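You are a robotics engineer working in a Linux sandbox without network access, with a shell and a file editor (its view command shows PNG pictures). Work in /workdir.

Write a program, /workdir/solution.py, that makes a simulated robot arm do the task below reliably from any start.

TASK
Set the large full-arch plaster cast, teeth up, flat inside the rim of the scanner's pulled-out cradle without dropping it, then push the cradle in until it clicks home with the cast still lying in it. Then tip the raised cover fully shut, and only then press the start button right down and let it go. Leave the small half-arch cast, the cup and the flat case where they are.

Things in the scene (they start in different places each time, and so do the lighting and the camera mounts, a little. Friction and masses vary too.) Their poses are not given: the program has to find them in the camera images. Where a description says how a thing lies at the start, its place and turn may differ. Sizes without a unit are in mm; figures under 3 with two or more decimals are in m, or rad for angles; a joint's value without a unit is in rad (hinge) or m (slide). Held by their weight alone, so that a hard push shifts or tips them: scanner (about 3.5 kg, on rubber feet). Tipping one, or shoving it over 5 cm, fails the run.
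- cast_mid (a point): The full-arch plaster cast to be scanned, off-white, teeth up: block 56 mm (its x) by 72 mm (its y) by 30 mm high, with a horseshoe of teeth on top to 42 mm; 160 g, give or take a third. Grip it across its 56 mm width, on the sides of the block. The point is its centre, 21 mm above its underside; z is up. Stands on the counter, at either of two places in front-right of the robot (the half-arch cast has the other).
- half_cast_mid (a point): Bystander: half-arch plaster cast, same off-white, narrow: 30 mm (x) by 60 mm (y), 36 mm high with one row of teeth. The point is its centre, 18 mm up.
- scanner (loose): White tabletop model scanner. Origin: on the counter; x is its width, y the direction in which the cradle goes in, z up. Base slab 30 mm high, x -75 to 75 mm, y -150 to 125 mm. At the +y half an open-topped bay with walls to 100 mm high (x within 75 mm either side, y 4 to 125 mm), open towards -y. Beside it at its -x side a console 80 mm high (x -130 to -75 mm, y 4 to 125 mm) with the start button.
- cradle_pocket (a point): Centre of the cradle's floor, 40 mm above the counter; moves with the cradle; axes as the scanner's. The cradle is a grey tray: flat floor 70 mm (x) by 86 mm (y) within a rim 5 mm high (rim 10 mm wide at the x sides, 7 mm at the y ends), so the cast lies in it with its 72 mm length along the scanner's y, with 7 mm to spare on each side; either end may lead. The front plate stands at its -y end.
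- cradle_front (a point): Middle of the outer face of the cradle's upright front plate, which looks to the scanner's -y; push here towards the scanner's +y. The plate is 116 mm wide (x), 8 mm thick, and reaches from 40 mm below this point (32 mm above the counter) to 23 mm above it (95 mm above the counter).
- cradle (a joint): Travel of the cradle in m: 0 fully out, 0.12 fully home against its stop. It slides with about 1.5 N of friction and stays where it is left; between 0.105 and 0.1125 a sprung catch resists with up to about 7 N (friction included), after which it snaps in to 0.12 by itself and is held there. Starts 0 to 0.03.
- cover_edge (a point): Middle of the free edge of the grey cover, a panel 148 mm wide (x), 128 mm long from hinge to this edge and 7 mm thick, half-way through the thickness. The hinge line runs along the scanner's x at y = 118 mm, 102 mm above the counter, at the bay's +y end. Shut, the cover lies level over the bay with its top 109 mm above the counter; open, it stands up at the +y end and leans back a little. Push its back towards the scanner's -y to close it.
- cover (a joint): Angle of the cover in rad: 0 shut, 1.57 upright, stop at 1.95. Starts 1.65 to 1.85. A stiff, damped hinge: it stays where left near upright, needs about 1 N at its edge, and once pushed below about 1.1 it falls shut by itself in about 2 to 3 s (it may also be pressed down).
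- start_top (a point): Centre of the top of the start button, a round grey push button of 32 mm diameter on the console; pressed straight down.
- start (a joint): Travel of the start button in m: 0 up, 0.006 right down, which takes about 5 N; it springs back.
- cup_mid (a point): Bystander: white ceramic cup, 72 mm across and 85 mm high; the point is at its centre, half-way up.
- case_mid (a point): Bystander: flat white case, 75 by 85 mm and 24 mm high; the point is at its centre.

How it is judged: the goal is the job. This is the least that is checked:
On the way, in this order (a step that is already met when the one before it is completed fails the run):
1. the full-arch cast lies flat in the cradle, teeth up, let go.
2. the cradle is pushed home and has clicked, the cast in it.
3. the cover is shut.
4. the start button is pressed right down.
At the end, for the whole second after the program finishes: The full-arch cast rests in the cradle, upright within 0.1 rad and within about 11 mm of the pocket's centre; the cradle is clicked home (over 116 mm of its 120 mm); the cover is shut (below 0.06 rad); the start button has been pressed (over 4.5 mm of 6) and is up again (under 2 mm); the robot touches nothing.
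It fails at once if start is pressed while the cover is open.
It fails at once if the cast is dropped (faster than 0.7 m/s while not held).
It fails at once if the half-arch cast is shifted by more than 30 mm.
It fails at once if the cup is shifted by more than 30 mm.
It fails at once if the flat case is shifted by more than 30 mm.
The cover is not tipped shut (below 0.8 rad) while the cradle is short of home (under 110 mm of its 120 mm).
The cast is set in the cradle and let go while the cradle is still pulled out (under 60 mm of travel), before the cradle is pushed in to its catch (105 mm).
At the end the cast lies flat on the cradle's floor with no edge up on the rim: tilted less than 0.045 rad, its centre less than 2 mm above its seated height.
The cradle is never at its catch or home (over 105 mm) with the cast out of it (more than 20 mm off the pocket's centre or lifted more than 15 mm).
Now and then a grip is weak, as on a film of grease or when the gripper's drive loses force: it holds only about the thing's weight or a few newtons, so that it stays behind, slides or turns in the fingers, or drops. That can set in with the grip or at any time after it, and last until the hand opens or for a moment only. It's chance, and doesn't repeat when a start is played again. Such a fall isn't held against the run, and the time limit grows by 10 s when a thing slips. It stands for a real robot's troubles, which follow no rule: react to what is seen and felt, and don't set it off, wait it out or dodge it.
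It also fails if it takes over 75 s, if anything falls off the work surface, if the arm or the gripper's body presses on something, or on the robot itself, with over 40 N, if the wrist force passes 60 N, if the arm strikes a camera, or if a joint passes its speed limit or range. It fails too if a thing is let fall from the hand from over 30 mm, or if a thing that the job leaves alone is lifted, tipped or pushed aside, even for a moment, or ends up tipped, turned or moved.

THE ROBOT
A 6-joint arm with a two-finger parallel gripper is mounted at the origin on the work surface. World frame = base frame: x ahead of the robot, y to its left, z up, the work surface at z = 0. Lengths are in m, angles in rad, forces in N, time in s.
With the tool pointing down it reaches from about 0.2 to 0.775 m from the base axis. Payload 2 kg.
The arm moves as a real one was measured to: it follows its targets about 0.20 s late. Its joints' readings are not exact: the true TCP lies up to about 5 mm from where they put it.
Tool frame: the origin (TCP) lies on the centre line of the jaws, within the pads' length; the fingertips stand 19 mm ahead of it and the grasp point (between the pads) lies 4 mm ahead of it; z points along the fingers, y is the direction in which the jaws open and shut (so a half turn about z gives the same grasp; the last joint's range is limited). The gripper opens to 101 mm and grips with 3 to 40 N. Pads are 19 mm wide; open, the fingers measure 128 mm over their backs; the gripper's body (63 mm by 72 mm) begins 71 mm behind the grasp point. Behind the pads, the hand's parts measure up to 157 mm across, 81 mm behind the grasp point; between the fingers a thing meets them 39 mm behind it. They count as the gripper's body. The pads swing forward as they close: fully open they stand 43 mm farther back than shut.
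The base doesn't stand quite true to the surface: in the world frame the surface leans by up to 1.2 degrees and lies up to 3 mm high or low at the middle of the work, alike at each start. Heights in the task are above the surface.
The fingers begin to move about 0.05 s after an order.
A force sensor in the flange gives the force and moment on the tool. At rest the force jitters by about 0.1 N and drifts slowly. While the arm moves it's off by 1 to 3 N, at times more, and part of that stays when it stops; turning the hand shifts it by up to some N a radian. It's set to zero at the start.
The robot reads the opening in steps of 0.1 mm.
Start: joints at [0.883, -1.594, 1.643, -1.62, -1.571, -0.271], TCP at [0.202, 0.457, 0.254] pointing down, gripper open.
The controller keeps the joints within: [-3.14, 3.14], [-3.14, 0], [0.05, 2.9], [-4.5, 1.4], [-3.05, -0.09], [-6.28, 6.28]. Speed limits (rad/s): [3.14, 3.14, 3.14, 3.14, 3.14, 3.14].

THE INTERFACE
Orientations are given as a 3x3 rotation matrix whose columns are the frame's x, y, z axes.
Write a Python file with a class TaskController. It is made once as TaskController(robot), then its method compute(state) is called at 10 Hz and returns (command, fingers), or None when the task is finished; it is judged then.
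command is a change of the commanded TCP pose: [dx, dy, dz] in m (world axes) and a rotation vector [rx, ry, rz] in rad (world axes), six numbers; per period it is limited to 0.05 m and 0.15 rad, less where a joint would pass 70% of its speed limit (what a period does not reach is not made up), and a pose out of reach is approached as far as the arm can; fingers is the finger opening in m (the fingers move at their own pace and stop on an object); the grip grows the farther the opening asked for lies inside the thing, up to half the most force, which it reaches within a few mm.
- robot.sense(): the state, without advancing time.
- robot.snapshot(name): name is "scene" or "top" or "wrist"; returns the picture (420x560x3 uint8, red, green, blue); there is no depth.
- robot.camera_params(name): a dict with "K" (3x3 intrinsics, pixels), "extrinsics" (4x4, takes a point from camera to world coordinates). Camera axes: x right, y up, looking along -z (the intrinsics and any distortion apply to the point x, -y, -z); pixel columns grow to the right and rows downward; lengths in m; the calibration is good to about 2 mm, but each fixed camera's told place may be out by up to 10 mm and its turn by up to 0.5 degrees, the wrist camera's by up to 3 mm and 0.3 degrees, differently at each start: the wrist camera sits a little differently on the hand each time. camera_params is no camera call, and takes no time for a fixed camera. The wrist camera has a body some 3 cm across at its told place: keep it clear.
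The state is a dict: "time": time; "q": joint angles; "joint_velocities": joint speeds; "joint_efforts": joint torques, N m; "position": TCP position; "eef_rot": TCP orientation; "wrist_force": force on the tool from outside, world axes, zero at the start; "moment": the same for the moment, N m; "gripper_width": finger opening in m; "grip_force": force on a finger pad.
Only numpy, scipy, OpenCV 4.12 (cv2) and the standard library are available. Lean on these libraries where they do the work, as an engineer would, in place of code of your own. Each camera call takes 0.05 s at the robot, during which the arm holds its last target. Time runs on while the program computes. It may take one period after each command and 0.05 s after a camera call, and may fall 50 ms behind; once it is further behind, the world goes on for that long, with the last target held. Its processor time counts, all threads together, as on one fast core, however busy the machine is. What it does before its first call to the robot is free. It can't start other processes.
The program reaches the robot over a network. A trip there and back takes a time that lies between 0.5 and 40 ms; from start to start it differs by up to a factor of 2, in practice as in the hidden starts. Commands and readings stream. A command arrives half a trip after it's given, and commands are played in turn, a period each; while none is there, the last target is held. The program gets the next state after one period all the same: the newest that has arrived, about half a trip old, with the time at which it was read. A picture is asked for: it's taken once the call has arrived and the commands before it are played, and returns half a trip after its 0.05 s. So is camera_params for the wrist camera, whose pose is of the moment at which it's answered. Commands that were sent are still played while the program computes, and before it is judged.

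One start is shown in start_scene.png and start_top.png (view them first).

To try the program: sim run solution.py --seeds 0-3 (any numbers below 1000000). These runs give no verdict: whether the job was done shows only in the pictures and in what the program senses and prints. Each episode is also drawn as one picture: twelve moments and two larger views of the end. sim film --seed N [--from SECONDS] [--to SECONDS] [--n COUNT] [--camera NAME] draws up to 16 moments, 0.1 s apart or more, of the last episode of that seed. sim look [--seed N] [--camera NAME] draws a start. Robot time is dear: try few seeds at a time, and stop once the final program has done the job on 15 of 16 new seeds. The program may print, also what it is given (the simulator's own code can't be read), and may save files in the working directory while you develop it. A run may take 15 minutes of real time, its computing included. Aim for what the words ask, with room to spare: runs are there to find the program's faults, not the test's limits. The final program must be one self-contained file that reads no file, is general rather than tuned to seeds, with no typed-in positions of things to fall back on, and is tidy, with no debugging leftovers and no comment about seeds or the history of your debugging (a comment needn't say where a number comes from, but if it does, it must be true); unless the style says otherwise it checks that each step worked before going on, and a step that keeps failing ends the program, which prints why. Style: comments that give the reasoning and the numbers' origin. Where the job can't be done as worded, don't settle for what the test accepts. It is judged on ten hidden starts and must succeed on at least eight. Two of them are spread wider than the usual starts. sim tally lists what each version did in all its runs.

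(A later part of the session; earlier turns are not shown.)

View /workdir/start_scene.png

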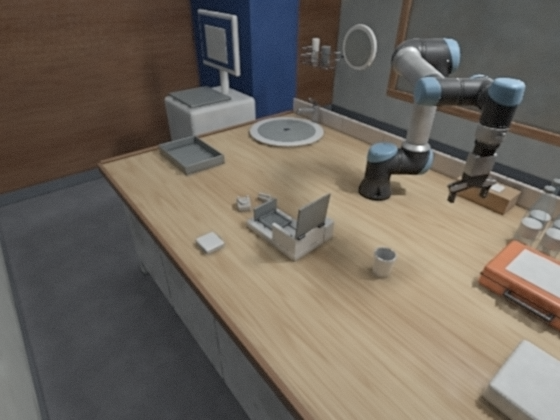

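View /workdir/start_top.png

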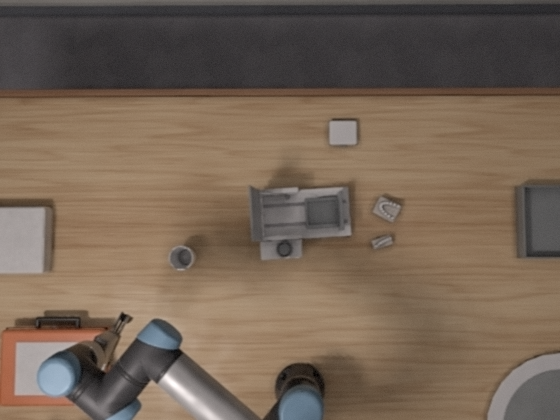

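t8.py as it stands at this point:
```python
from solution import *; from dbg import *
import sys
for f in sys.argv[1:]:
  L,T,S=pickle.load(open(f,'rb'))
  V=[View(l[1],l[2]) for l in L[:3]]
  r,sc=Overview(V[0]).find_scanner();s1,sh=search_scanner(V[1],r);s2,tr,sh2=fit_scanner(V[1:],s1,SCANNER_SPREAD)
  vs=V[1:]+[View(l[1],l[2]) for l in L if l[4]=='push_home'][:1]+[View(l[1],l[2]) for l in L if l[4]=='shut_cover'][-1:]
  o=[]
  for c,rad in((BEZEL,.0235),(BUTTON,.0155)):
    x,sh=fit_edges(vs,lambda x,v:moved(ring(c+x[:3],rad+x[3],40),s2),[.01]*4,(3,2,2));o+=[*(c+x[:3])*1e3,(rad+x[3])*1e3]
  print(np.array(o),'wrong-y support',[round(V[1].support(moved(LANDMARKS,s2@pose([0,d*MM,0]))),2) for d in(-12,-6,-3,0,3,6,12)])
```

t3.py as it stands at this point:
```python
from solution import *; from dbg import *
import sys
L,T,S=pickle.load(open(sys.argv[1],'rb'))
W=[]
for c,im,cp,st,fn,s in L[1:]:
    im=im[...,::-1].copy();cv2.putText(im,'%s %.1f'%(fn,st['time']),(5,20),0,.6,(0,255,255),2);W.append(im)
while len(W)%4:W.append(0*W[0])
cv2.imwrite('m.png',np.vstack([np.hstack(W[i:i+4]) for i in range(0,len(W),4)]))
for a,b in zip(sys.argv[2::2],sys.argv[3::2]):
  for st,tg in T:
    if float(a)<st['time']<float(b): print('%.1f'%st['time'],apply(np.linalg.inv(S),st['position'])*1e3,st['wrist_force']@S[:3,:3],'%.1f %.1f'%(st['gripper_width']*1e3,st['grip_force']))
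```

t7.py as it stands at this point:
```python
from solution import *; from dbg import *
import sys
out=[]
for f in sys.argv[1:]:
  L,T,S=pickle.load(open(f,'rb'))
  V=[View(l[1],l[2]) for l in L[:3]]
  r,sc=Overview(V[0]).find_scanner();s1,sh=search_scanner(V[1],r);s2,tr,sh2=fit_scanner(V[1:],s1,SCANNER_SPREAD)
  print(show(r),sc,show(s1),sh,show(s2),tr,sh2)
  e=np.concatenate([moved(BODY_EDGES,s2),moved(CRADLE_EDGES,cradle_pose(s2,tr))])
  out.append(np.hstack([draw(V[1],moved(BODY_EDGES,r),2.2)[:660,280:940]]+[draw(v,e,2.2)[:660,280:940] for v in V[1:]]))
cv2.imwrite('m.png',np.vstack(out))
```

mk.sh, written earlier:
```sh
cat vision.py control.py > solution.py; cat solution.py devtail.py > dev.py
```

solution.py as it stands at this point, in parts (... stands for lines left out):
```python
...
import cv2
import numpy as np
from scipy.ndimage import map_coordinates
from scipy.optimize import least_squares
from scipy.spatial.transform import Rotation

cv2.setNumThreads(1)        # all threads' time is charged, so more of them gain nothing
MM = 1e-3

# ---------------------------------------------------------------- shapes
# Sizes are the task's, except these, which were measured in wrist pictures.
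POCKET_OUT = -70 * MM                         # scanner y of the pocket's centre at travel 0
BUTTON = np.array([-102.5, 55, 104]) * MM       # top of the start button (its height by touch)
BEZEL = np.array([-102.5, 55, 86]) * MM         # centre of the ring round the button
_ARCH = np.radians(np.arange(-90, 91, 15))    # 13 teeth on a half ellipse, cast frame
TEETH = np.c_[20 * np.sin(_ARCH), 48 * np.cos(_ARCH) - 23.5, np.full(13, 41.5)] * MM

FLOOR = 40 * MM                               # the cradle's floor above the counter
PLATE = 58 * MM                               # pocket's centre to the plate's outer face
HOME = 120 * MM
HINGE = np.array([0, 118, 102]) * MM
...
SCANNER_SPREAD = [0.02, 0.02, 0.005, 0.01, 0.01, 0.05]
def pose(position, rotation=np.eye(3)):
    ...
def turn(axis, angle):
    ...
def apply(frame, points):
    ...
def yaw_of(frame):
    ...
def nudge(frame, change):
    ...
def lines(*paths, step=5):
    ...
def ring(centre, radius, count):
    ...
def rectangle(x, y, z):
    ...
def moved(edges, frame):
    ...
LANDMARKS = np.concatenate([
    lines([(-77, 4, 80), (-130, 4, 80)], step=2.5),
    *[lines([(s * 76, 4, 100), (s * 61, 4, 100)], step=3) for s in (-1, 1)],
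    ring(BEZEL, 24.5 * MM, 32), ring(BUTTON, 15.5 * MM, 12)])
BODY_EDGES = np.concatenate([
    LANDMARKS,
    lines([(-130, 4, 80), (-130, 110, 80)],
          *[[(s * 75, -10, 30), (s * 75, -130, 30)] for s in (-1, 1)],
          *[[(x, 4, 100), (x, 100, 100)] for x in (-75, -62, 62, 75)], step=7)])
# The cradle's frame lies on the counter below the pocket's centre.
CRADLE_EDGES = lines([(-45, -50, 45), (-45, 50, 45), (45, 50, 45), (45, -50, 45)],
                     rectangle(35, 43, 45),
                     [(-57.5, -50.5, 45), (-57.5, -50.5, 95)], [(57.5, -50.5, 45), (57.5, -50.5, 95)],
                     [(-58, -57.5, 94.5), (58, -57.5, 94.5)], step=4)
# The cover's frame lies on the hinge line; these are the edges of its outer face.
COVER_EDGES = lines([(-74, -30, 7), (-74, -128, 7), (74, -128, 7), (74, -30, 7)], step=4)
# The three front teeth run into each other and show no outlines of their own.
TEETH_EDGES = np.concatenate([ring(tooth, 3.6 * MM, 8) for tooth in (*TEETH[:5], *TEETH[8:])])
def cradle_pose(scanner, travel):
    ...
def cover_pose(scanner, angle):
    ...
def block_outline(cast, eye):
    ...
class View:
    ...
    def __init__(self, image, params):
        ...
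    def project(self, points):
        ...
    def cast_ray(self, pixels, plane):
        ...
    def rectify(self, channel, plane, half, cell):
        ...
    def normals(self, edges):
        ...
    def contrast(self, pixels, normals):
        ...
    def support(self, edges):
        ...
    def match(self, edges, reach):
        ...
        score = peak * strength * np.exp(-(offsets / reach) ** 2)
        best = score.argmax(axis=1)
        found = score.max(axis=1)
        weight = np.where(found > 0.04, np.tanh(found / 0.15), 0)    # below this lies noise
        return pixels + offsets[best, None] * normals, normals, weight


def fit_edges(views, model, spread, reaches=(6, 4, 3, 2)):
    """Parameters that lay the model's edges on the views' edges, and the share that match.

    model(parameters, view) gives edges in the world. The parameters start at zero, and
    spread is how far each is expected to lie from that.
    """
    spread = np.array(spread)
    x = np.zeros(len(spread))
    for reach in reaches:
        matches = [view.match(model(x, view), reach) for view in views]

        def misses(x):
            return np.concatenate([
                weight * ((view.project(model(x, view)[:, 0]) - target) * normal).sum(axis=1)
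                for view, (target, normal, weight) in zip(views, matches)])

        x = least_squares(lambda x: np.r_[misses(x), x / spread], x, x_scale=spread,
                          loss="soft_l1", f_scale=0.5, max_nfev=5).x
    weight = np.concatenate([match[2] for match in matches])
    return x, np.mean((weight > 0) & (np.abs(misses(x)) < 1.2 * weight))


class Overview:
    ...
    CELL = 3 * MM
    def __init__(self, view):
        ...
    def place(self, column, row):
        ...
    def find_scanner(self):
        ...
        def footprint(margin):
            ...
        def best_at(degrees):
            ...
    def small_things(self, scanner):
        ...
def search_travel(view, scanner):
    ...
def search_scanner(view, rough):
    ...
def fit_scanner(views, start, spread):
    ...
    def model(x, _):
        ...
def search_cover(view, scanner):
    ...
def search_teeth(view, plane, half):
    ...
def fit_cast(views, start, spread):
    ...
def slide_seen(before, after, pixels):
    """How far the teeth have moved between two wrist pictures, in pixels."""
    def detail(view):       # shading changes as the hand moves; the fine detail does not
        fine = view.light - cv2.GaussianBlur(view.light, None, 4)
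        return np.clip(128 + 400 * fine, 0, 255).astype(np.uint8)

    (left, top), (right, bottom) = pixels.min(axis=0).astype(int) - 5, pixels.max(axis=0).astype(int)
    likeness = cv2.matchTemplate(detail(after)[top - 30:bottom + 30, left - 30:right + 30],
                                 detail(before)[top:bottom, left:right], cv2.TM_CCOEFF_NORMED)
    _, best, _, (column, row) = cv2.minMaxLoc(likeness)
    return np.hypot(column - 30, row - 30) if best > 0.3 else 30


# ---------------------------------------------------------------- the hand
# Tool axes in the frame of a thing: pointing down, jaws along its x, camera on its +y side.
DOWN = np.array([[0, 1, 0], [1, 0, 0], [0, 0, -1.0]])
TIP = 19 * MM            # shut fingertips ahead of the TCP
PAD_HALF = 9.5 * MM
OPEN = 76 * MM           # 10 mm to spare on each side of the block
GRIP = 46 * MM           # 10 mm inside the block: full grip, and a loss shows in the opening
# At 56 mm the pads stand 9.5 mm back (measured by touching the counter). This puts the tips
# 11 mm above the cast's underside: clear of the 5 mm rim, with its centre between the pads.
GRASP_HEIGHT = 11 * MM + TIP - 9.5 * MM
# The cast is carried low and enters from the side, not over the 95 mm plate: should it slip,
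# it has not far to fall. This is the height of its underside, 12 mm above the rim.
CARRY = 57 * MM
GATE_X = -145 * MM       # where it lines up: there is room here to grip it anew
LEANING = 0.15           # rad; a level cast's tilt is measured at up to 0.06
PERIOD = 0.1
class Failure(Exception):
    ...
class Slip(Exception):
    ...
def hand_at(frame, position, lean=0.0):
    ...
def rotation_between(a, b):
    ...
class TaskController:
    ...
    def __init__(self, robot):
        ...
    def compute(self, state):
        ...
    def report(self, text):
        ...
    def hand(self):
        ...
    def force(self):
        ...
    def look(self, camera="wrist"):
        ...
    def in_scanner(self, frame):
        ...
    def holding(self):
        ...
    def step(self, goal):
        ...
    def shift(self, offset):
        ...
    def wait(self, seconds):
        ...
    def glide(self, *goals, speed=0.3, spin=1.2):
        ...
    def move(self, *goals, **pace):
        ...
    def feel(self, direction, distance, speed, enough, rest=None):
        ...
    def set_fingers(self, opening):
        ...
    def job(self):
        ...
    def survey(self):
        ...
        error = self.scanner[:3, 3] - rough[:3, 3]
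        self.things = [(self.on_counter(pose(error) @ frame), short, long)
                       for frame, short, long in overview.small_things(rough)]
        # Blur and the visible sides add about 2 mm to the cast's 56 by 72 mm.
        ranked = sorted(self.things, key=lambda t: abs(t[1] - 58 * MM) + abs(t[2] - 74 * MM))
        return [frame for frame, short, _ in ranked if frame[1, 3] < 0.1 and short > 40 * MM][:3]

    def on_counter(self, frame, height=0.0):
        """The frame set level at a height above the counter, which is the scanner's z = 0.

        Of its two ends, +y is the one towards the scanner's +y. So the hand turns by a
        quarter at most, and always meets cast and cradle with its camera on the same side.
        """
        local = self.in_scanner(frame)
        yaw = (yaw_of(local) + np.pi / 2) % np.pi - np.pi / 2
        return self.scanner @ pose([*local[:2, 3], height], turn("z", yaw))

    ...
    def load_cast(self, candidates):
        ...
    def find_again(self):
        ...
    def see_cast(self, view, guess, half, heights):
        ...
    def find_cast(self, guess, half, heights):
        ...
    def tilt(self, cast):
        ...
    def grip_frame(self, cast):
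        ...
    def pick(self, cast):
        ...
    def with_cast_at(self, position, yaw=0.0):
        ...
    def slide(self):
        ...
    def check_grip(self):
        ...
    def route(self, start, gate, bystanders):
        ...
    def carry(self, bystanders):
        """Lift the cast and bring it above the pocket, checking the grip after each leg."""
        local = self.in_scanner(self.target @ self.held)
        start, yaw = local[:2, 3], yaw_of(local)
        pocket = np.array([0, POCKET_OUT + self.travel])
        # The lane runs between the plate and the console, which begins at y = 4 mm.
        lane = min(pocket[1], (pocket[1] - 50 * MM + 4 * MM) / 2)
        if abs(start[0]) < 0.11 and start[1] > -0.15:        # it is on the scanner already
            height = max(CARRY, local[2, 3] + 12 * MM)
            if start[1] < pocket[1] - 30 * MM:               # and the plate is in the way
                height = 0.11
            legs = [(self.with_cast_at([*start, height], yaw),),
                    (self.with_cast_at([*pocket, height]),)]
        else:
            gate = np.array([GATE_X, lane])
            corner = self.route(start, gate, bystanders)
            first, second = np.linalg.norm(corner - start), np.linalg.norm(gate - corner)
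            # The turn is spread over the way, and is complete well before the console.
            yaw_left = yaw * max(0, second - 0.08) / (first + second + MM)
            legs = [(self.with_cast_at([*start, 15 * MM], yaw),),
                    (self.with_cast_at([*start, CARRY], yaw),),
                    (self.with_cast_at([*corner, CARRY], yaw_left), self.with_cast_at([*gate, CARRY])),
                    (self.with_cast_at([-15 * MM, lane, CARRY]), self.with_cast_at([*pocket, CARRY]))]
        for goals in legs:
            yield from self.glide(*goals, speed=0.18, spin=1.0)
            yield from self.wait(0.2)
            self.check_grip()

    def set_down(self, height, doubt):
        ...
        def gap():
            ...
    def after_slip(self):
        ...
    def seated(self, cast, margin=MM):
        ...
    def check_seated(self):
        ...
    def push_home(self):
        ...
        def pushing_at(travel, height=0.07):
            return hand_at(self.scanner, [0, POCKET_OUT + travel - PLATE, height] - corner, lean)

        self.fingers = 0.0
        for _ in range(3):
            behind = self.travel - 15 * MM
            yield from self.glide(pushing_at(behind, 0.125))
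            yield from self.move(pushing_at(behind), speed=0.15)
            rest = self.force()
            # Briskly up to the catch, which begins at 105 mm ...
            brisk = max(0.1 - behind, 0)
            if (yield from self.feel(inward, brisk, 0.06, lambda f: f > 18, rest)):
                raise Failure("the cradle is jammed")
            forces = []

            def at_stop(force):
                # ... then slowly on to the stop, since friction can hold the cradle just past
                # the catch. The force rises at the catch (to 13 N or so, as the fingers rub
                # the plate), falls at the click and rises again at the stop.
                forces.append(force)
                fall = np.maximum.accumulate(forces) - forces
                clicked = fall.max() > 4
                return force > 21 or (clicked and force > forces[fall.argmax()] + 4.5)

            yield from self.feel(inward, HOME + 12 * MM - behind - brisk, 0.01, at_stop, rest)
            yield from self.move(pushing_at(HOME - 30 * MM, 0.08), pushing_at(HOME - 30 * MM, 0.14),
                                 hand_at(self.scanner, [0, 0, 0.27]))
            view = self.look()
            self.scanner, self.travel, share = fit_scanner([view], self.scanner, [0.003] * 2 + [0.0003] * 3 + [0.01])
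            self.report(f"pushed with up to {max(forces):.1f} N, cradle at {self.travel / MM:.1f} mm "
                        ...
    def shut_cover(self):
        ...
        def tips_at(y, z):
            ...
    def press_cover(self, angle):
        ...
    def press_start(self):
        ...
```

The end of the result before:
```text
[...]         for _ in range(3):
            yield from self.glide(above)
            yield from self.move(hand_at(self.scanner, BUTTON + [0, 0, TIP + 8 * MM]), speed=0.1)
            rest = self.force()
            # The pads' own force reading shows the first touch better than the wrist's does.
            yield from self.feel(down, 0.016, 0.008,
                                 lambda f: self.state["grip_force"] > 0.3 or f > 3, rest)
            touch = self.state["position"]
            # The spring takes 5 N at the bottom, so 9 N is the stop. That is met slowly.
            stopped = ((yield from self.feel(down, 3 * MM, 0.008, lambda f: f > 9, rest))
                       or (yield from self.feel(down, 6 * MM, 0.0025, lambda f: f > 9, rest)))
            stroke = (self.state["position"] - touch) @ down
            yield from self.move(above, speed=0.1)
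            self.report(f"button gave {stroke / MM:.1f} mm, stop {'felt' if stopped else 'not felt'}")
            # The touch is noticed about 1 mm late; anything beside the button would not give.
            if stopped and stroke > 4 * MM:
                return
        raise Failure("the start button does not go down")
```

```bash
cd /workdir; python3 - <<'E'
s=open('solution.py').read()
def R(a,b):
    global s
    assert a in s,a
    s=s.replace(a,b)
R("# Sizes are the task's, except these, which were measured in wrist pictures.","# Sizes are the task's. Those it does not give (these four, the radii of teeth and bezel and\n# the walls' thickness) were measured in wrist pictures.")
R("104]) * MM       #","104]) * MM     #");R("86]) * MM         #","86]) * MM       #")
R("spread, reaches=(6, 4, 3, 2)):","spread, reaches):")
R("spread is how far each is expected to lie from that.","spread is how far each is expected to lie from that. Edges are matched anew for each of\n    the reaches, in pixels.")
R("CRADLE_EDGES = lines(","# The plate's edges are rounded, so they are drawn half a millimetre in.\nCRADLE_EDGES = lines(")
R("""The force rises at the catch (to 13 N or so, as the fingers rub
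                # the plate), falls at the click and rises again at the stop.""","""The force rises at the catch (13 N was measured at the wrist),
                # falls at the click and rises again at the stop.""")
R("""            self.scanner, self.travel, share = fit_scanner([view], self.scanner, [0.003] * 2 + [0.0003] * 3 + [0.01])
""","""            # The push may have shifted the scanner a little, though only along the counter.
            self.scanner, self.travel, share = fit_scanner(
                [view], self.scanner, [0.003, 0.003, 0.0003, 0.0003, 0.0003, 0.01])
""")
R("""            # The turn is spread over the way, and is complete well before the console.""","""            # Most of the turn is made before the corner, away from the console.""")
R("def on_counter(self, frame, height=0.0):","def on_counter(self, frame, height=0.0):")
R("""# At 56 mm the pads""","""# At 56 mm the pads""")
R("return np.hypot(column - 30, row - 30) if best > 0.3 else 30","return np.hypot(column - 30, row - 30) if best > 0.3 else 30      # no likeness: it is gone")
open('solution.py','w').write(s)
E
python3 t8.py d/r_18628_8371.pkl d/r_18807_4336.pkl; sed -n 305,520p solution.py; sim run solution.py --seeds 2000-2007 | grep -v "drawn\|printed"
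```

```text
[-104.7    53.83   80.84   24.9  -102.75   55.01  103.37   14.9 ] wrong-y support [np.float32(0.34), np.float32(0.41), np.float32(0.5), np.float32(0.83), np.float32(0.54), np.float32(0.38), np.float32(0.27)]
[-102.28   54.9    90.34   24.12 -102.79   54.55  101.48   15.07] wrong-y support [np.float32(0.24), np.float32(0.32), np.float32(0.45), np.float32(0.82), np.float32(0.49), np.float32(0.33), np.float32(0.23)]
        return np.concatenate([moved(BODY_EDGES, frame),
                               moved(CRADLE_EDGES, cradle_pose(frame, travel + x[6]))])

    x, share = fit_edges(views, model, [*spread, 0.01], (5, 3, 2))
    return nudge(start, x), travel + x[6], share


def search_cover(view, scanner):
    """The cover's angle, and how well the picture shows it."""
    support, angle = max((view.support(moved(COVER_EDGES, cover_pose(scanner, angle))), angle)
                         for angle in np.arange(-0.06, 1.96, 0.01))
    return angle, support


def search_teeth(view, plane, half):
    """Best cast pose standing on the plane within half of its origin, and its score.

    The teeth are bright beads with dark gaps between them on any background, and only the
    full arch, teeth up, has two rows of them.
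    """
    top = plane @ pose([0, 0, TEETH[0, 2]])
    light, axis = view.rectify(view.light, top, half + 0.04, MM)
    light = cv2.GaussianBlur(light, None, 1.3)
    size = len(axis) - 80
    pairs = [(i, i + 1) for i in (0, 1, 2)] + [(i, i - 1) for i in (12, 11, 10)]
    pairs += [(j, i) for i, j in pairs]
    beads = np.array([TEETH[i] for i, _ in pairs] + list(TEETH[4:9]))
    gaps = np.array([(TEETH[i] + TEETH[j]) / 2 for i, j in pairs]
                    + list(TEETH[4:9] * [0.5, 1, 1] - [0, 5.5 * MM, 0]))
    best = (-1, None)
    for yaw in np.radians(np.arange(0, 360, 4)):
        rotation = turn("z", yaw)
        score = np.zeros((size, size), np.float32)
        for (bx, by, _), (gx, gy, _) in zip(*(np.rint(p @ rotation.T / MM).astype(int) + 40
                                              for p in (beads, gaps))):
            step = light[by:by + size, bx:bx + size] - light[gy:gy + size, gx:gx + size]
            score += step / (0.1 + abs(step))     # bounded, so that one strong edge cannot win alone
        _, top_score, _, (column, row) = cv2.minMaxLoc(score)
        if top_score > best[0]:
            best = top_score, plane @ pose([axis[column + 40], axis[row + 40], 0], rotation)
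    return best[1], best[0] / len(beads)


def fit_cast(views, start, spread):
    edges = {view: np.concatenate([block_outline(start, view.eye), TEETH_EDGES]) for view in views}
    x, share = fit_edges(views, lambda x, view: moved(edges[view], nudge(start, x)), spread, (4, 3, 2))
    return nudge(start, x), share


def slide_seen(before, after, pixels):
    """How far the teeth have moved between two wrist pictures, in pixels."""
    def detail(view):       # shading changes as the hand moves; the fine detail does not
        fine = view.light - cv2.GaussianBlur(view.light, None, 4)
        return np.clip(128 + 400 * fine, 0, 255).astype(np.uint8)

    (left, top), (right, bottom) = pixels.min(axis=0).astype(int) - 5, pixels.max(axis=0).astype(int)
    likeness = cv2.matchTemplate(detail(after)[top - 30:bottom + 30, left - 30:right + 30],
                                 detail(before)[top:bottom, left:right], cv2.TM_CCOEFF_NORMED)
    _, best, _, (column, row) = cv2.minMaxLoc(likeness)
    return np.hypot(column - 30, row - 30) if best > 0.3 else 30      # no likeness: it is gone


# ---------------------------------------------------------------- the hand
# Tool axes in the frame of a thing: pointing down, jaws along its x, camera on its +y side.
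DOWN = np.array([[0, 1, 0], [1, 0, 0], [0, 0, -1.0]])
TIP = 19 * MM            # shut fingertips ahead of the TCP
PAD_HALF = 9.5 * MM
OPEN = 76 * MM           # 10 mm to spare on each side of the block
GRIP = 46 * MM           # 10 mm inside the block: full grip, and a loss shows in the opening
# At 56 mm the pads stand 9.5 mm back (measured by touching the counter). This puts the tips
# 11 mm above the cast's underside: clear of the 5 mm rim, with its centre between the pads.
GRASP_HEIGHT = 11 * MM + TIP - 9.5 * MM
# The cast is carried low and enters from the side, not over the 95 mm plate: should it slip,
# it has not far to fall. This is the height of its underside, 12 mm above the rim.
CARRY = 57 * MM
GATE_X = -145 * MM       # where it lines up: there is room here to grip it anew
LEANING = 0.15           # rad; a level cast's tilt is measured at up to 0.06
PERIOD = 0.1


class Failure(Exception):
    """A step cannot be done; ends the program."""


class Slip(Exception):
    """The cast has left the fingers or has moved in them."""


def hand_at(frame, position, lean=0.0):
    """Hand pose at a position in the frame, with the fingers leaning towards its +y."""
    return frame @ pose(position, turn("x", lean) @ DOWN)


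def rotation_between(a, b):
    return Rotation.from_matrix(b[:3, :3] @ a[:3, :3].T).as_rotvec()


class TaskController:
    """The job is one generator, job(), which yields a command each period."""

    def __init__(self, robot):
        self.robot = robot
        self.state = robot.sense()
        self.target = self.hand()          # the commanded pose, which the arm follows 0.2 s late
        self.fingers = OPEN
        self.carrying = False
        self.scanner = self.travel = None  # the scanner's pose and the cradle's travel
        self.things = []                   # (pose, short side, long side) of the loose things
        self.held = None                   # the cast's pose in the hand
        self.last_held = None              # its pose in the world when last seen in the fingers
        self.grip_view = self.teeth_pixels = None      # how it looked when it was gripped
        self.steps = self.job()

    def compute(self, state):
        self.state = state
        try:
            return next(self.steps), self.fingers
        except StopIteration:
            self.report("done")
        except Failure as reason:
            self.report(f"giving up: {reason}")
        return None

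    def report(self, text):
        print(f"{self.state['time']:5.1f} s  {text}")

    # ------------------------------------------------------------ moving and sensing
    def hand(self):
        return pose(self.state["position"], self.state["eef_rot"])

    def force(self):
        return np.array(self.state["wrist_force"])

    def look(self, camera="wrist"):
        return View(self.robot.snapshot(camera), self.robot.camera_params(camera))

    def in_scanner(self, frame):
        return np.linalg.inv(self.scanner) @ frame

    def holding(self):
        return self.state["gripper_width"] > GRIP + 0.7 * MM or self.state["grip_force"] > 0.5

    def step(self, goal):
        command = np.r_[goal[:3, 3] - self.target[:3, 3], rotation_between(self.target, goal)]
        self.target = goal.copy()
        yield command
        if self.carrying and self.state["gripper_width"] < 53 * MM:
            raise Slip("the fingers have closed in")

    def shift(self, offset):
        yield from self.step(pose(offset) @ self.target)

    def wait(self, seconds):
        for _ in range(round(seconds / PERIOD)):
            yield from self.step(self.target)

    def glide(self, *goals, speed=0.3, spin=1.2):
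        """Straight lines through the goals, smoothed over 0.3 s. Stops at a collision."""
        start, rest = self.target, self.force()
        knots = np.array([np.r_[g[:3, 3], rotation_between(start, g)] for g in (start, *goals)])
        legs = np.diff(knots, axis=0)
        times = np.r_[0, np.cumsum(np.maximum(np.linalg.norm(legs[:, :3], axis=1) / speed,
                                              np.linalg.norm(legs[:, 3:], axis=1) / spin) + 1e-6)]
        count = int(np.ceil(times[-1] / PERIOD))
        ticks = np.arange(-1, count + 3) * times[-1] / count
        for values in np.transpose([np.convolve(np.interp(ticks, times, k), np.ones(3) / 3, "valid")
                                    for k in knots.T]):
            yield from self.step(pose(values[:3], Rotation.from_rotvec(values[3:]).as_matrix() @ start[:3, :3]))
            if np.linalg.norm(self.force() - rest) > 25:      # motion alone gives under 10 N
                yield from self.step(self.hand())
                if self.carrying:
                    raise Slip("the cast has run into something")
                raise Failure("the hand has run into something")

    def move(self, *goals, **pace):
        """Glide, then wait until the arm has arrived."""
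        for _ in range(2):
            yield from self.glide(*goals, **pace)
            for _ in range(12):
                if (np.linalg.norm(self.state["position"] - self.target[:3, 3]) < 0.4 * MM
                        and np.linalg.norm(rotation_between(self.hand(), self.target)) < 0.003):
                    return
                yield from self.step(self.target)
            # What the controller cut off a command is not made up, so start again from here.
            self.target, goals = self.hand(), goals[-1:]
        raise Failure("the arm does not reach a pose it needs")

    def feel(self, direction, distance, speed, enough, rest=None):
        """Advance until enough(resisting force) is true; returns whether it was.

        Contacts are stiff (50 N/mm on the counter) and the target runs 0.2 s ahead of the
        arm, so on contact the target is at once taken back to where the arm is.
        """
        rest = self.force() if rest is None else rest
        count = max(1, int(np.ceil(distance / (speed * PERIOD))))
        for tick in range(count):
            yield from self.shift(direction * distance / count)
            if enough((rest - self.force()) @ direction):
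                ahead = (self.target[:3, 3] - self.state["position"]) @ direction
                yield from self.shift(-direction * ahead)
                return True
        return False

    def set_fingers(self, opening):
        """Order an opening and wait until the fingers have come to rest."""
        self.fingers = opening
        yield from self.wait(0.2)
        for _ in range(25):
            before = self.state["gripper_width"]
            yield from self.wait(PERIOD)
            if abs(self.state["gripper_width"] - before) < 0.3 * MM:
                return

    # ------------------------------------------------------------ the job
    def job(self):
        candidates = yield from self.survey()
seed 2000: ran (39.01 s, 0.38 s of it while the program computed)
  peaks (forces smoothed over 0.04 s; joint_speed as a share of its limit): {'wrist_N': 15.21, 'joint_speed': 0.34}
      3.9 s  scanner found, cradle at 18.7 mm (75% of edges match)
      7.1 s  cast at [ 583. -351.    2.] mm (83% of edges match)
      9.1 s  gripped at 55.4 mm
     16.5 s  let go 2.1 mm above the expected height, contact felt
     18.2 s  cast lies in the cradle, 5.9 mm clear of the rim
     25.6 s  pushed with up to 15.0 N, cradle at 120.0 mm (81% of edges match)
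     25.6 s  cast lies in the cradle, 6.3 mm clear of the rim
     31.4 s  cover rests at 0.02 rad (edge support 0.80)
     37.7 s  button gave 5.2 mm, stop felt
     37.7 s  done
seed 2001: ran (39.68 s, 0.36 s of it while the program computed)
  peaks (forces smoothed over 0.04 s; joint_speed as a share of its limit): {'wrist_N': 25.61, 'joint_speed': 0.36}
      3.9 s  scanner found, cradle at 12.6 mm (81% of edges match)
      7.7 s  cast at [ 386. -328.    1.] mm (82% of edges match)
      9.7 s  gripped at 55.4 mm
     16.5 s  let go 7.8 mm above the expected height, contact felt
     18.2 s  cast lies in the cradle, 5.7 mm clear of the rim
     26.1 s  pushed with up to 15.2 N, cradle at 119.9 mm (86% of edges match)
     26.1 s  cast lies in the cradle, 6.0 mm clear of the rim
     31.9 s  cover rests at 0.02 rad (edge support 0.86)
     38.3 s  button gave 5.4 mm, stop felt
     38.3 s  done
seed 2002: ran (46.88 s, 0.49 s of it while the program computed)
  peaks (forces smoothed over 0.04 s; joint_speed as a share of its limit): {'wrist_N': 15.66, 'joint_speed': 0.33}
      3.9 s  scanner found, cradle at 20.6 mm (81% of edges match)
      6.9 s  cast at [ 450. -292.    0.] mm (87% of edges match)
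      9.0 s  gripped at 55.5 mm
      9.6 s  slip: the cast has moved about 19 mm in the fingers
     12.4 s  let go -4.0 mm above the expected height, contact not felt
     15.6 s  cast at [ 449. -292.    0.] mm (88% of edges match)
     17.6 s  gripped at 55.5 mm
     24.7 s  let go 1.3 mm above the expected height, contact felt
     26.4 s  cast lies in the cradle, 5.5 mm clear of the rim
     33.6 s  pushed with up to 14.8 N, cradle at 119.8 mm (88% of edges match)
     33.6 s  cast lies in the cradle, 6.2 mm clear of the rim
     39.4 s  cover rests at 0.01 rad (edge support 0.89)
     45.5 s  button gave 5.1 mm, stop felt
     45.5 s  done
seed 2003: ran (47.96 s, 0.51 s of it while the program computed)
  peaks (forces smoothed over 0.04 s; joint_speed as a share of its limit): {'wrist_N': 15.27, 'joint_speed': 0.39}
      3.7 s  scanner found, cradle at 29.2 mm (80% of edges match)
      7.3 s  cast at [ 479. -355.   -3.] mm (87% of edges match)
      9.3 s  gripped at 55.5 mm
     10.0 s  slip: the cast has moved about 21 mm in the fingers
     12.7 s  let go -4.0 mm above the expected height, contact not felt
     15.8 s  cast at [ 477. -355.   -4.] mm (88% of edges match)
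     17.8 s  gripped at 55.5 mm
     25.9 s  let go 0.8 mm above the expected height, contact felt
     27.6 s  cast lies in the cradle, 5.6 mm clear of the rim
     34.9 s  pushed with up to 14.0 N, cradle at 120.0 mm (91% of edges match)
     34.9 s  cast lies in the cradle, 5.9 mm clear of the rim
     40.6 s  cover rests at 0.02 rad (edge support 0.80)
     46.6 s  button gave 5.4 mm, stop felt
     46.6 s  done
seed 2004: ran (38.48 s, 0.5 s of it while the program computed)
  peaks (forces smoothed over 0.04 s; joint_speed as a share of its limit): {'wrist_N': 15.19, 'joint_speed': 0.35}
      3.7 s  scanner found, cradle at 16.1 mm (80% of edges match)
      7.0 s  cast at [ 559. -287.   -0.] mm (85% of edges match)
      9.1 s  gripped at 55.5 mm
     16.4 s  let go 2.2 mm above the expected height, contact felt
     18.1 s  cast lies in the cradle, 4.4 mm clear of the rim
     25.4 s  pushed with up to 12.7 N, cradle at 119.7 mm (83% of edges match)
     25.4 s  cast lies in the cradle, 6.4 mm clear of the rim
     31.1 s  cover rests at 0.02 rad (edge support 0.90)
     37.1 s  button gave 5.6 mm, stop felt
     37.1 s  done
seed 2005: ran (38.52 s, 0.6 s of it while the program computed)
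  peaks (forces smoothed over 0.04 s; joint_speed as a share of its limit): {'wrist_N': 14.58, 'joint_speed': 0.42}
      3.9 s  scanner found, cradle at 0.6 mm (76% of edges match)
      6.6 s  cast at [ 640. -181.    0.] mm (94% of edges match)
      8.6 s  gripped at 55.5 mm
     16.2 s  let go 0.2 mm above the expected height, contact felt
     17.9 s  cast lies in the cradle, 4.9 mm clear of the rim
     25.5 s  pushed with up to 12.3 N, cradle at 120.1 mm (86% of edges match)
     25.5 s  cast lies in the cradle, 4.8 mm clear of the rim
     31.3 s  cover rests at 0.01 rad (edge support 0.92)
     37.2 s  button gave 5.0 mm, stop felt
     37.2 s  done
seed 2006: ran (38.25 s, 0.44 s of it while the program computed)
  peaks (forces smoothed over 0.04 s; joint_speed as a share of its limit): {'wrist_N': 15.23, 'joint_speed': 0.37}
      4.1 s  scanner found, cradle at 8.5 mm (79% of edges match)
      6.9 s  cast at [ 545. -230.    2.] mm (86% of edges match)
      8.9 s  gripped at 55.4 mm
     15.5 s  let go 2.4 mm above the expected height, contact felt
     17.2 s  cast lies in the cradle, 5.8 mm clear of the rim
     24.9 s  pushed with up to 14.1 N, cradle at 119.8 mm (92% of edges match)
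     24.9 s  cast lies in the cradle, 5.5 mm clear of the rim
     30.6 s  cover rests at 0.00 rad (edge support 0.82)
     36.9 s  button gave 5.5 mm, stop felt
     36.9 s  done
seed 2007: ran (38.76 s, 0.43 s of it while the program computed)
  peaks (forces smoothed over 0.04 s; joint_speed as a share of its limit): {'wrist_N': 16.15, 'joint_speed': 0.4}
      3.6 s  scanner found, cradle at 8.8 mm (73% of edges match)
      6.7 s  cast at [ 419. -254.   -3.] mm (93% of edges match)
      8.7 s  gripped at 55.5 mm
     16.3 s  let go -0.8 mm above the expected height, contact felt
     18.0 s  cast lies in the cradle, 4.9 mm clear of the rim
     25.6 s  pushed with up to 13.3 N, cradle at 120.1 mm (87% of edges match)
     25.6 s  cast lies in the cradle, 4.5 mm clear of the rim
     31.3 s  cover rests at 0.00 rad (edge support 0.93)
     37.4 s  button gave 5.6 mm, stop felt
     37.4 s  done
8 run
```

```bash
cd /workdir; cat solution.py devtail.py > dev.py; sim run dev.py --seeds 2001 | head -12; python3 t3.py $(ls -t d/r_* | head -1) 15.3 17; python3 t7.py $(ls -t d/r_* | head -1)
```

```text
seed 2001: ran (40.05 s, 0.43 s of it while the program computed)
  peaks (forces smoothed over 0.04 s; joint_speed as a share of its limit): {'wrist_N': 14.81, 'joint_speed': 0.36}
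  printed:
    d/r_19290_2988.pkl
      3.9 s  scanner found, cradle at 12.7 mm (80% of edges match)
      7.6 s  cast at [ 386. -328.    1.] mm (84% of edges match)
      9.7 s  gripped at 55.4 mm
       held [-0.4 -0.6 20.7] [ 0.  -0.   0.2] cast in scanner [-352.7 -398.6   -2.4] tilt 0.000 scanner [659.  129.4   2.1] [-0.33  0.36 10.64]
     16.9 s  let go 3.7 mm above the expected height, contact felt
     18.6 s  cast lies in the cradle, 5.7 mm clear of the rim
     26.5 s  pushed with up to 15.8 N, cradle at 120.1 mm (86% of edges match)
     26.5 s  cast lies in the cradle, 5.5 mm clear of the rim
15.4 [ -4.41 -57.3   77.58] [-0.43 -1.49 -1.38] 55.4 21.2
15.6 [ -0.18 -57.23  77.47] [-1.03 -1.87 -0.65] 55.4 21.2
15.7 [  0.19 -57.24  76.67] [-0.92 -1.36 -1.05] 55.4 21.2
15.8 [  0.29 -57.23  74.29] [-1.66 -2.31 -1.32] 55.4 21.2
15.9 [  0.31 -57.24  71.11] [-1.35 -2.05 -0.95] 55.4 21.2
16.0 [  0.25 -57.22  68.44] [-1.12 -2.01 -0.5 ] 55.4 21.2
16.1 [  0.26 -57.22  67.23] [-0.8  -1.83 -1.  ] 55.4 21.2
16.2 [  0.28 -57.22  66.77] [-0.76 -1.54 -1.52] 55.4 21.2
16.3 [  0.31 -57.23  66.5 ] [-0.66 -1.29 -1.2 ] 55.4 21.2
16.4 [  0.31 -57.22  66.12] [-0.63 -1.26 -0.95] 55.4 21.2
16.5 [  0.31 -57.22  65.69] [-0.37 -1.94 -0.62] 55.4 21.2
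16.6 [  0.31 -57.23  65.22] [-0.68 -2.16 -0.09] 55.4 21.2
16.7 [  0.3  -57.22  64.75] [-1.11 -2.5  -0.85] 55.4 21.2
16.8 [  0.33 -57.25  64.35] [-1.66 -2.56  2.4 ] 55.4 21.4
16.9 [  0.48 -57.28  64.23] [-3.13 -2.03  6.12] 55.4 21.8
[666. 138.   0.   0.   0.   8.] 0.8825291991233826 [658.76 130.26   1.88  -0.02   0.11  10.81] 0.80646586 [659.03 129.36   2.07  -0.33   0.36  10.64] 0.012665397956843613 0.8023872679045093
```

```bash
cd /workdir; sim run solution.py --seeds 2008-2015 | grep -v "printed\|scanner found\|cast at\|gripped"; sim tally | tail -30
```

```text
seed 2008: ran (40.46 s, 0.38 s of it while the program computed)
  peaks (forces smoothed over 0.04 s; joint_speed as a share of its limit): {'wrist_N': 15.22, 'joint_speed': 0.34}
     17.8 s  let go 0.8 mm above the expected height, contact felt
     19.5 s  cast lies in the cradle, 5.7 mm clear of the rim
     27.2 s  pushed with up to 13.2 N, cradle at 120.0 mm (84% of edges match)
     27.2 s  cast lies in the cradle, 5.8 mm clear of the rim
     32.8 s  cover rests at 0.03 rad (edge support 0.88)
     39.1 s  button gave 5.7 mm, stop felt
     39.1 s  done
seed 2009: ran (37.94 s, 0.53 s of it while the program computed)
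  peaks (forces smoothed over 0.04 s; joint_speed as a share of its limit): {'wrist_N': 14.88, 'joint_speed': 0.37}
     15.1 s  let go 1.5 mm above the expected height, contact felt
     16.8 s  cast lies in the cradle, 6.4 mm clear of the rim
     24.4 s  pushed with up to 14.3 N, cradle at 120.0 mm (91% of edges match)
     24.4 s  cast lies in the cradle, 6.4 mm clear of the rim
     30.2 s  cover rests at 0.00 rad (edge support 0.89)
     36.6 s  button gave 5.3 mm, stop felt
     36.6 s  done
seed 2010: ran (37.87 s, 0.59 s of it while the program computed)
  peaks (forces smoothed over 0.04 s; joint_speed as a share of its limit): {'wrist_N': 14.51, 'joint_speed': 0.36}
     15.8 s  let go 2.4 mm above the expected height, contact felt
     17.5 s  cast lies in the cradle, 6.5 mm clear of the rim
     24.8 s  pushed with up to 13.9 N, cradle at 120.3 mm (86% of edges match)
     24.8 s  cast lies in the cradle, 6.5 mm clear of the rim
     30.4 s  cover rests at 0.03 rad (edge support 0.82)
     36.5 s  button gave 5.2 mm, stop felt
     36.5 s  done
seed 2011: ran (36.53 s, 0.43 s of it while the program computed)
  peaks (forces smoothed over 0.04 s; joint_speed as a share of its limit): {'wrist_N': 14.84, 'joint_speed': 0.37}
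     14.9 s  let go 2.9 mm above the expected height, contact felt
     16.6 s  cast lies in the cradle, 5.5 mm clear of the rim
     23.6 s  pushed with up to 14.8 N, cradle at 119.3 mm (87% of edges match)
     23.6 s  cast lies in the cradle, 4.6 mm clear of the rim
     29.3 s  cover rests at 0.00 rad (edge support 0.93)
     35.2 s  button gave 4.9 mm, stop felt
     35.2 s  done
seed 2012: ran (38.2 s, 0.36 s of it while the program computed)
  peaks (forces smoothed over 0.04 s; joint_speed as a share of its limit): {'wrist_N': 15.65, 'joint_speed': 0.34}
     15.6 s  let go 1.6 mm above the expected height, contact felt
     17.3 s  cast lies in the cradle, 5.6 mm clear of the rim
     24.6 s  pushed with up to 14.1 N, cradle at 120.3 mm (84% of edges match)
     24.6 s  cast lies in the cradle, 5.8 mm clear of the rim
     30.3 s  cover rests at -0.01 rad (edge support 0.78)
     36.9 s  button gave 5.5 mm, stop felt
     36.9 s  done
seed 2013: ran (38.35 s, 0.33 s of it while the program computed)
  peaks (forces smoothed over 0.04 s; joint_speed as a share of its limit): {'wrist_N': 15.23, 'joint_speed': 0.44}
     16.5 s  let go 0.7 mm above the expected height, contact felt
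     18.2 s  cast lies in the cradle, 5.5 mm clear of the rim
     25.4 s  pushed with up to 15.2 N, cradle at 120.0 mm (89% of edges match)
     25.4 s  cast lies in the cradle, 5.9 mm clear of the rim
     31.2 s  cover rests at 0.01 rad (edge support 0.89)
     37.0 s  button gave 4.9 mm, stop felt
     37.0 s  done
seed 2014: ran (38.55 s, 0.38 s of it while the program computed)
  peaks (forces smoothed over 0.04 s; joint_speed as a share of its limit): {'wrist_N': 18.35, 'joint_speed': 0.35}
     16.4 s  let go 1.4 mm above the expected height, contact felt
     18.1 s  cast lies in the cradle, 3.2 mm clear of the rim
     25.4 s  pushed with up to 13.4 N, cradle at 119.3 mm (90% of edges match)
     25.4 s  cast lies in the cradle, 6.5 mm clear of the rim
     31.2 s  cover rests at 0.00 rad (edge support 0.90)
     37.2 s  button gave 5.5 mm, stop felt
     37.2 s  done
seed 2015: ran (38.43 s, 0.53 s of it while the program computed)
  peaks (forces smoothed over 0.04 s; joint_speed as a share of its limit): {'wrist_N': 14.7, 'joint_speed': 0.38}
     15.6 s  let go 2.6 mm above the expected height, contact felt
     17.3 s  cast lies in the cradle, 5.5 mm clear of the rim
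     25.1 s  pushed with up to 13.3 N, cradle at 119.9 mm (88% of edges match)
     25.1 s  cast lies in the cradle, 5.9 mm clear of the rim
     30.8 s  cover rests at 0.00 rad (edge support 0.94)
     37.1 s  button gave 5.3 mm, stop felt
     37.1 s  done
seed 2008 drawn, picture: /workdir/pics/film_47_2008.png
seed 2009 drawn, picture: /workdir/pics/film_47_2009.png
seed 2010 drawn, picture: /workdir/pics/film_47_2010.png
seed 2011 drawn, picture: /workdir/pics/film_47_2011.png
seed 2012 drawn, picture: /workdir/pics/film_47_2012.png
seed 2013 drawn, picture: /workdir/pics/film_47_2013.png
seed 2014 drawn, picture: /workdir/pics/film_47_2014.png
seed 2015 drawn, picture: /workdir/pics/film_47_2015.png
8 run
versions 1-4: 4 runs
version 5, dev.py: 3 runs, on seeds 1-3; peak wrist force 20 N, highest fall 0 mm, largest shift of a thing to be left alone 0 mm
version 6, dev.py: 4 runs, on seeds 3-6; peak wrist force 16 N, highest fall 0 mm, largest shift of a thing to be left alone 0 mm
version 7, e1.py: 1 runs, on seeds 104; peak wrist force 22 N, highest fall 0 mm, largest shift of a thing to be left alone 0 mm
version 8, e2.py: 1 runs, on seeds 101; peak wrist force 15 N, highest fall 43 mm, largest shift of a thing to be left alone 0 mm
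version 9, e3.py: 1 runs, on seeds 101; peak wrist force 16 N, highest fall 6 mm, largest shift of a thing to be left alone 0 mm
version 10, e4.py: 1 runs, on seeds 101; peak wrist force 20 N, highest fall 6 mm, largest shift of a thing to be left alone 0 mm
version 11, e4.py: 1 runs, on seeds 101; peak wrist force 5 N, highest fall 18 mm, largest shift of a thing to be left alone 0 mm
version 12, e3.py: 1 runs, on seeds 101; peak wrist force 5 N, highest fall 43 mm, largest shift of a thing to be left alone 0 mm
version 13, dev.py: 12 runs, on seeds 110-121; peak wrist force 17 N, highest fall 0 mm, largest shift of a thing to be left alone 0 mm
version 14, e4.py: 1 runs, on seeds 100; peak wrist force 15 N, highest fall 0 mm, largest shift of a thing to be left alone 0 mm
version 15, solution.py as it stands: 16 runs, on seeds 2000-2015; peak wrist force 26 N, highest fall 0 mm, largest shift of a thing to be left alone 0 mm
version 16, dev.py: 1 runs, on seeds 2001; peak wrist force 15 N, highest fall 0 mm, largest shift of a thing to be left alone 0 mm
```

```bash
cd /workdir; python3 -c "
import cv2,numpy as np,glob
I=[cv2.resize(cv2.imread(glob.glob(f'pics/film_*_{s}.png')[0])[675:],None,fx=.42,fy=.42,interpolation=cv2.INTER_AREA) for s in range(2000,2016)]
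cv2.imwrite('m.png',np.vstack([np.hstack(I[i:i+4]) for i in range(0,16,4)]))"; grep -n "seed\|open(\|pickle" solution.py; mkdir -p devfiles; mv t?.py t1?.py e?.py probe.py dev.py devtail.py slip_tail.py dbg.py vision*.py control.py mk.sh looks.txt d m2.png devfiles/; ls
```

View /workdir/m.png

```text
devfiles
m.png
pics
solution.py
start_scene.png
start_top.png
```

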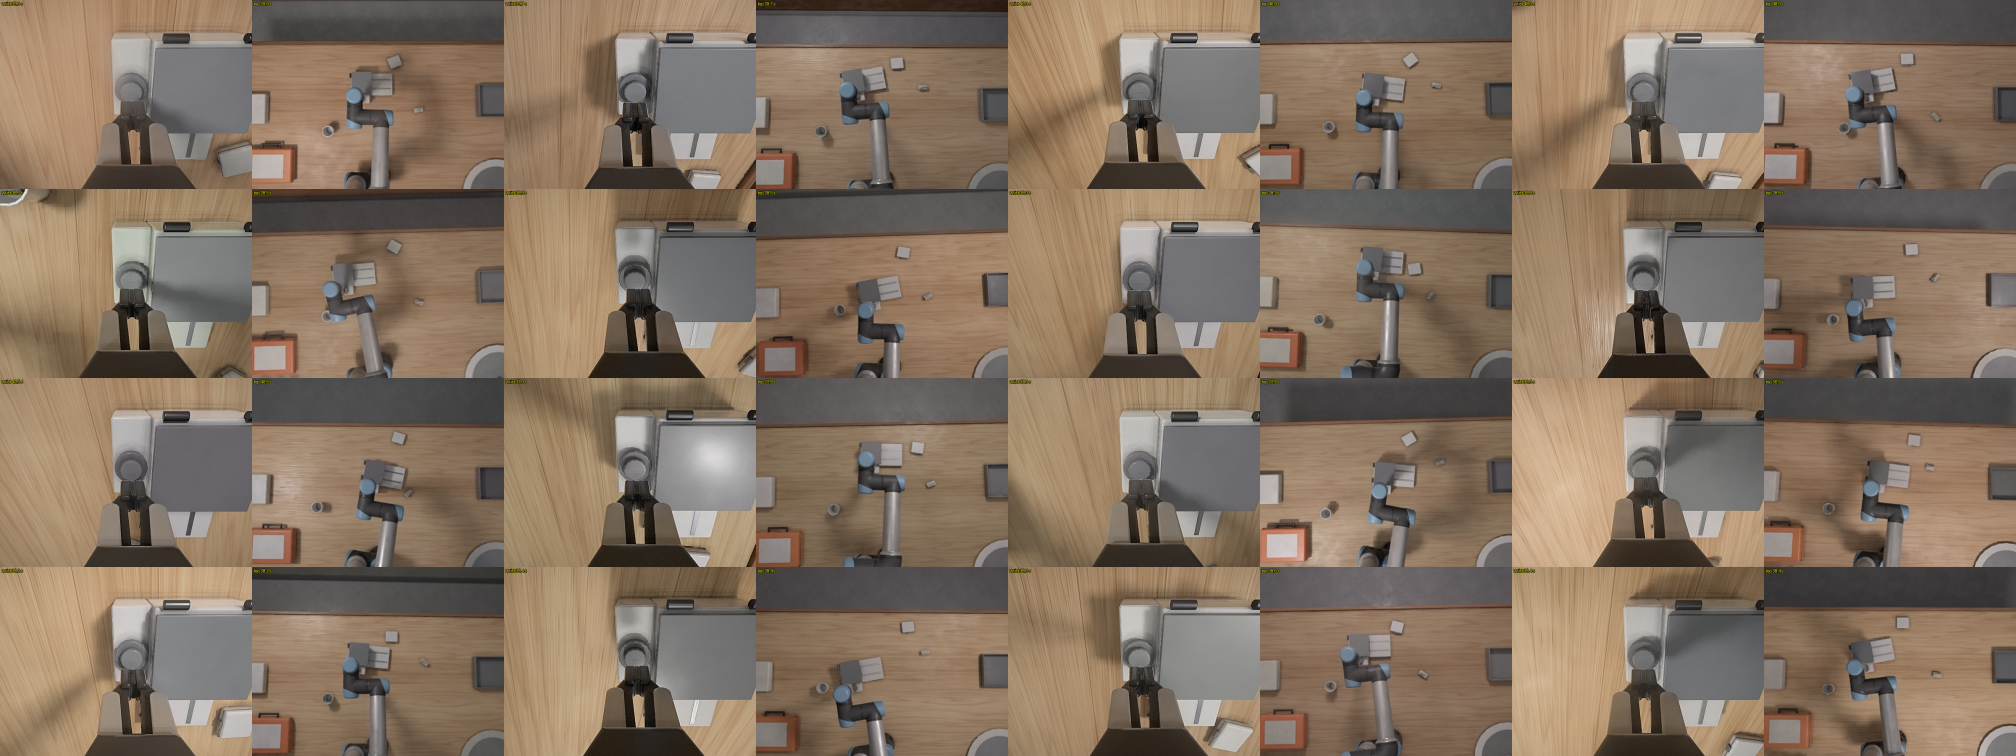

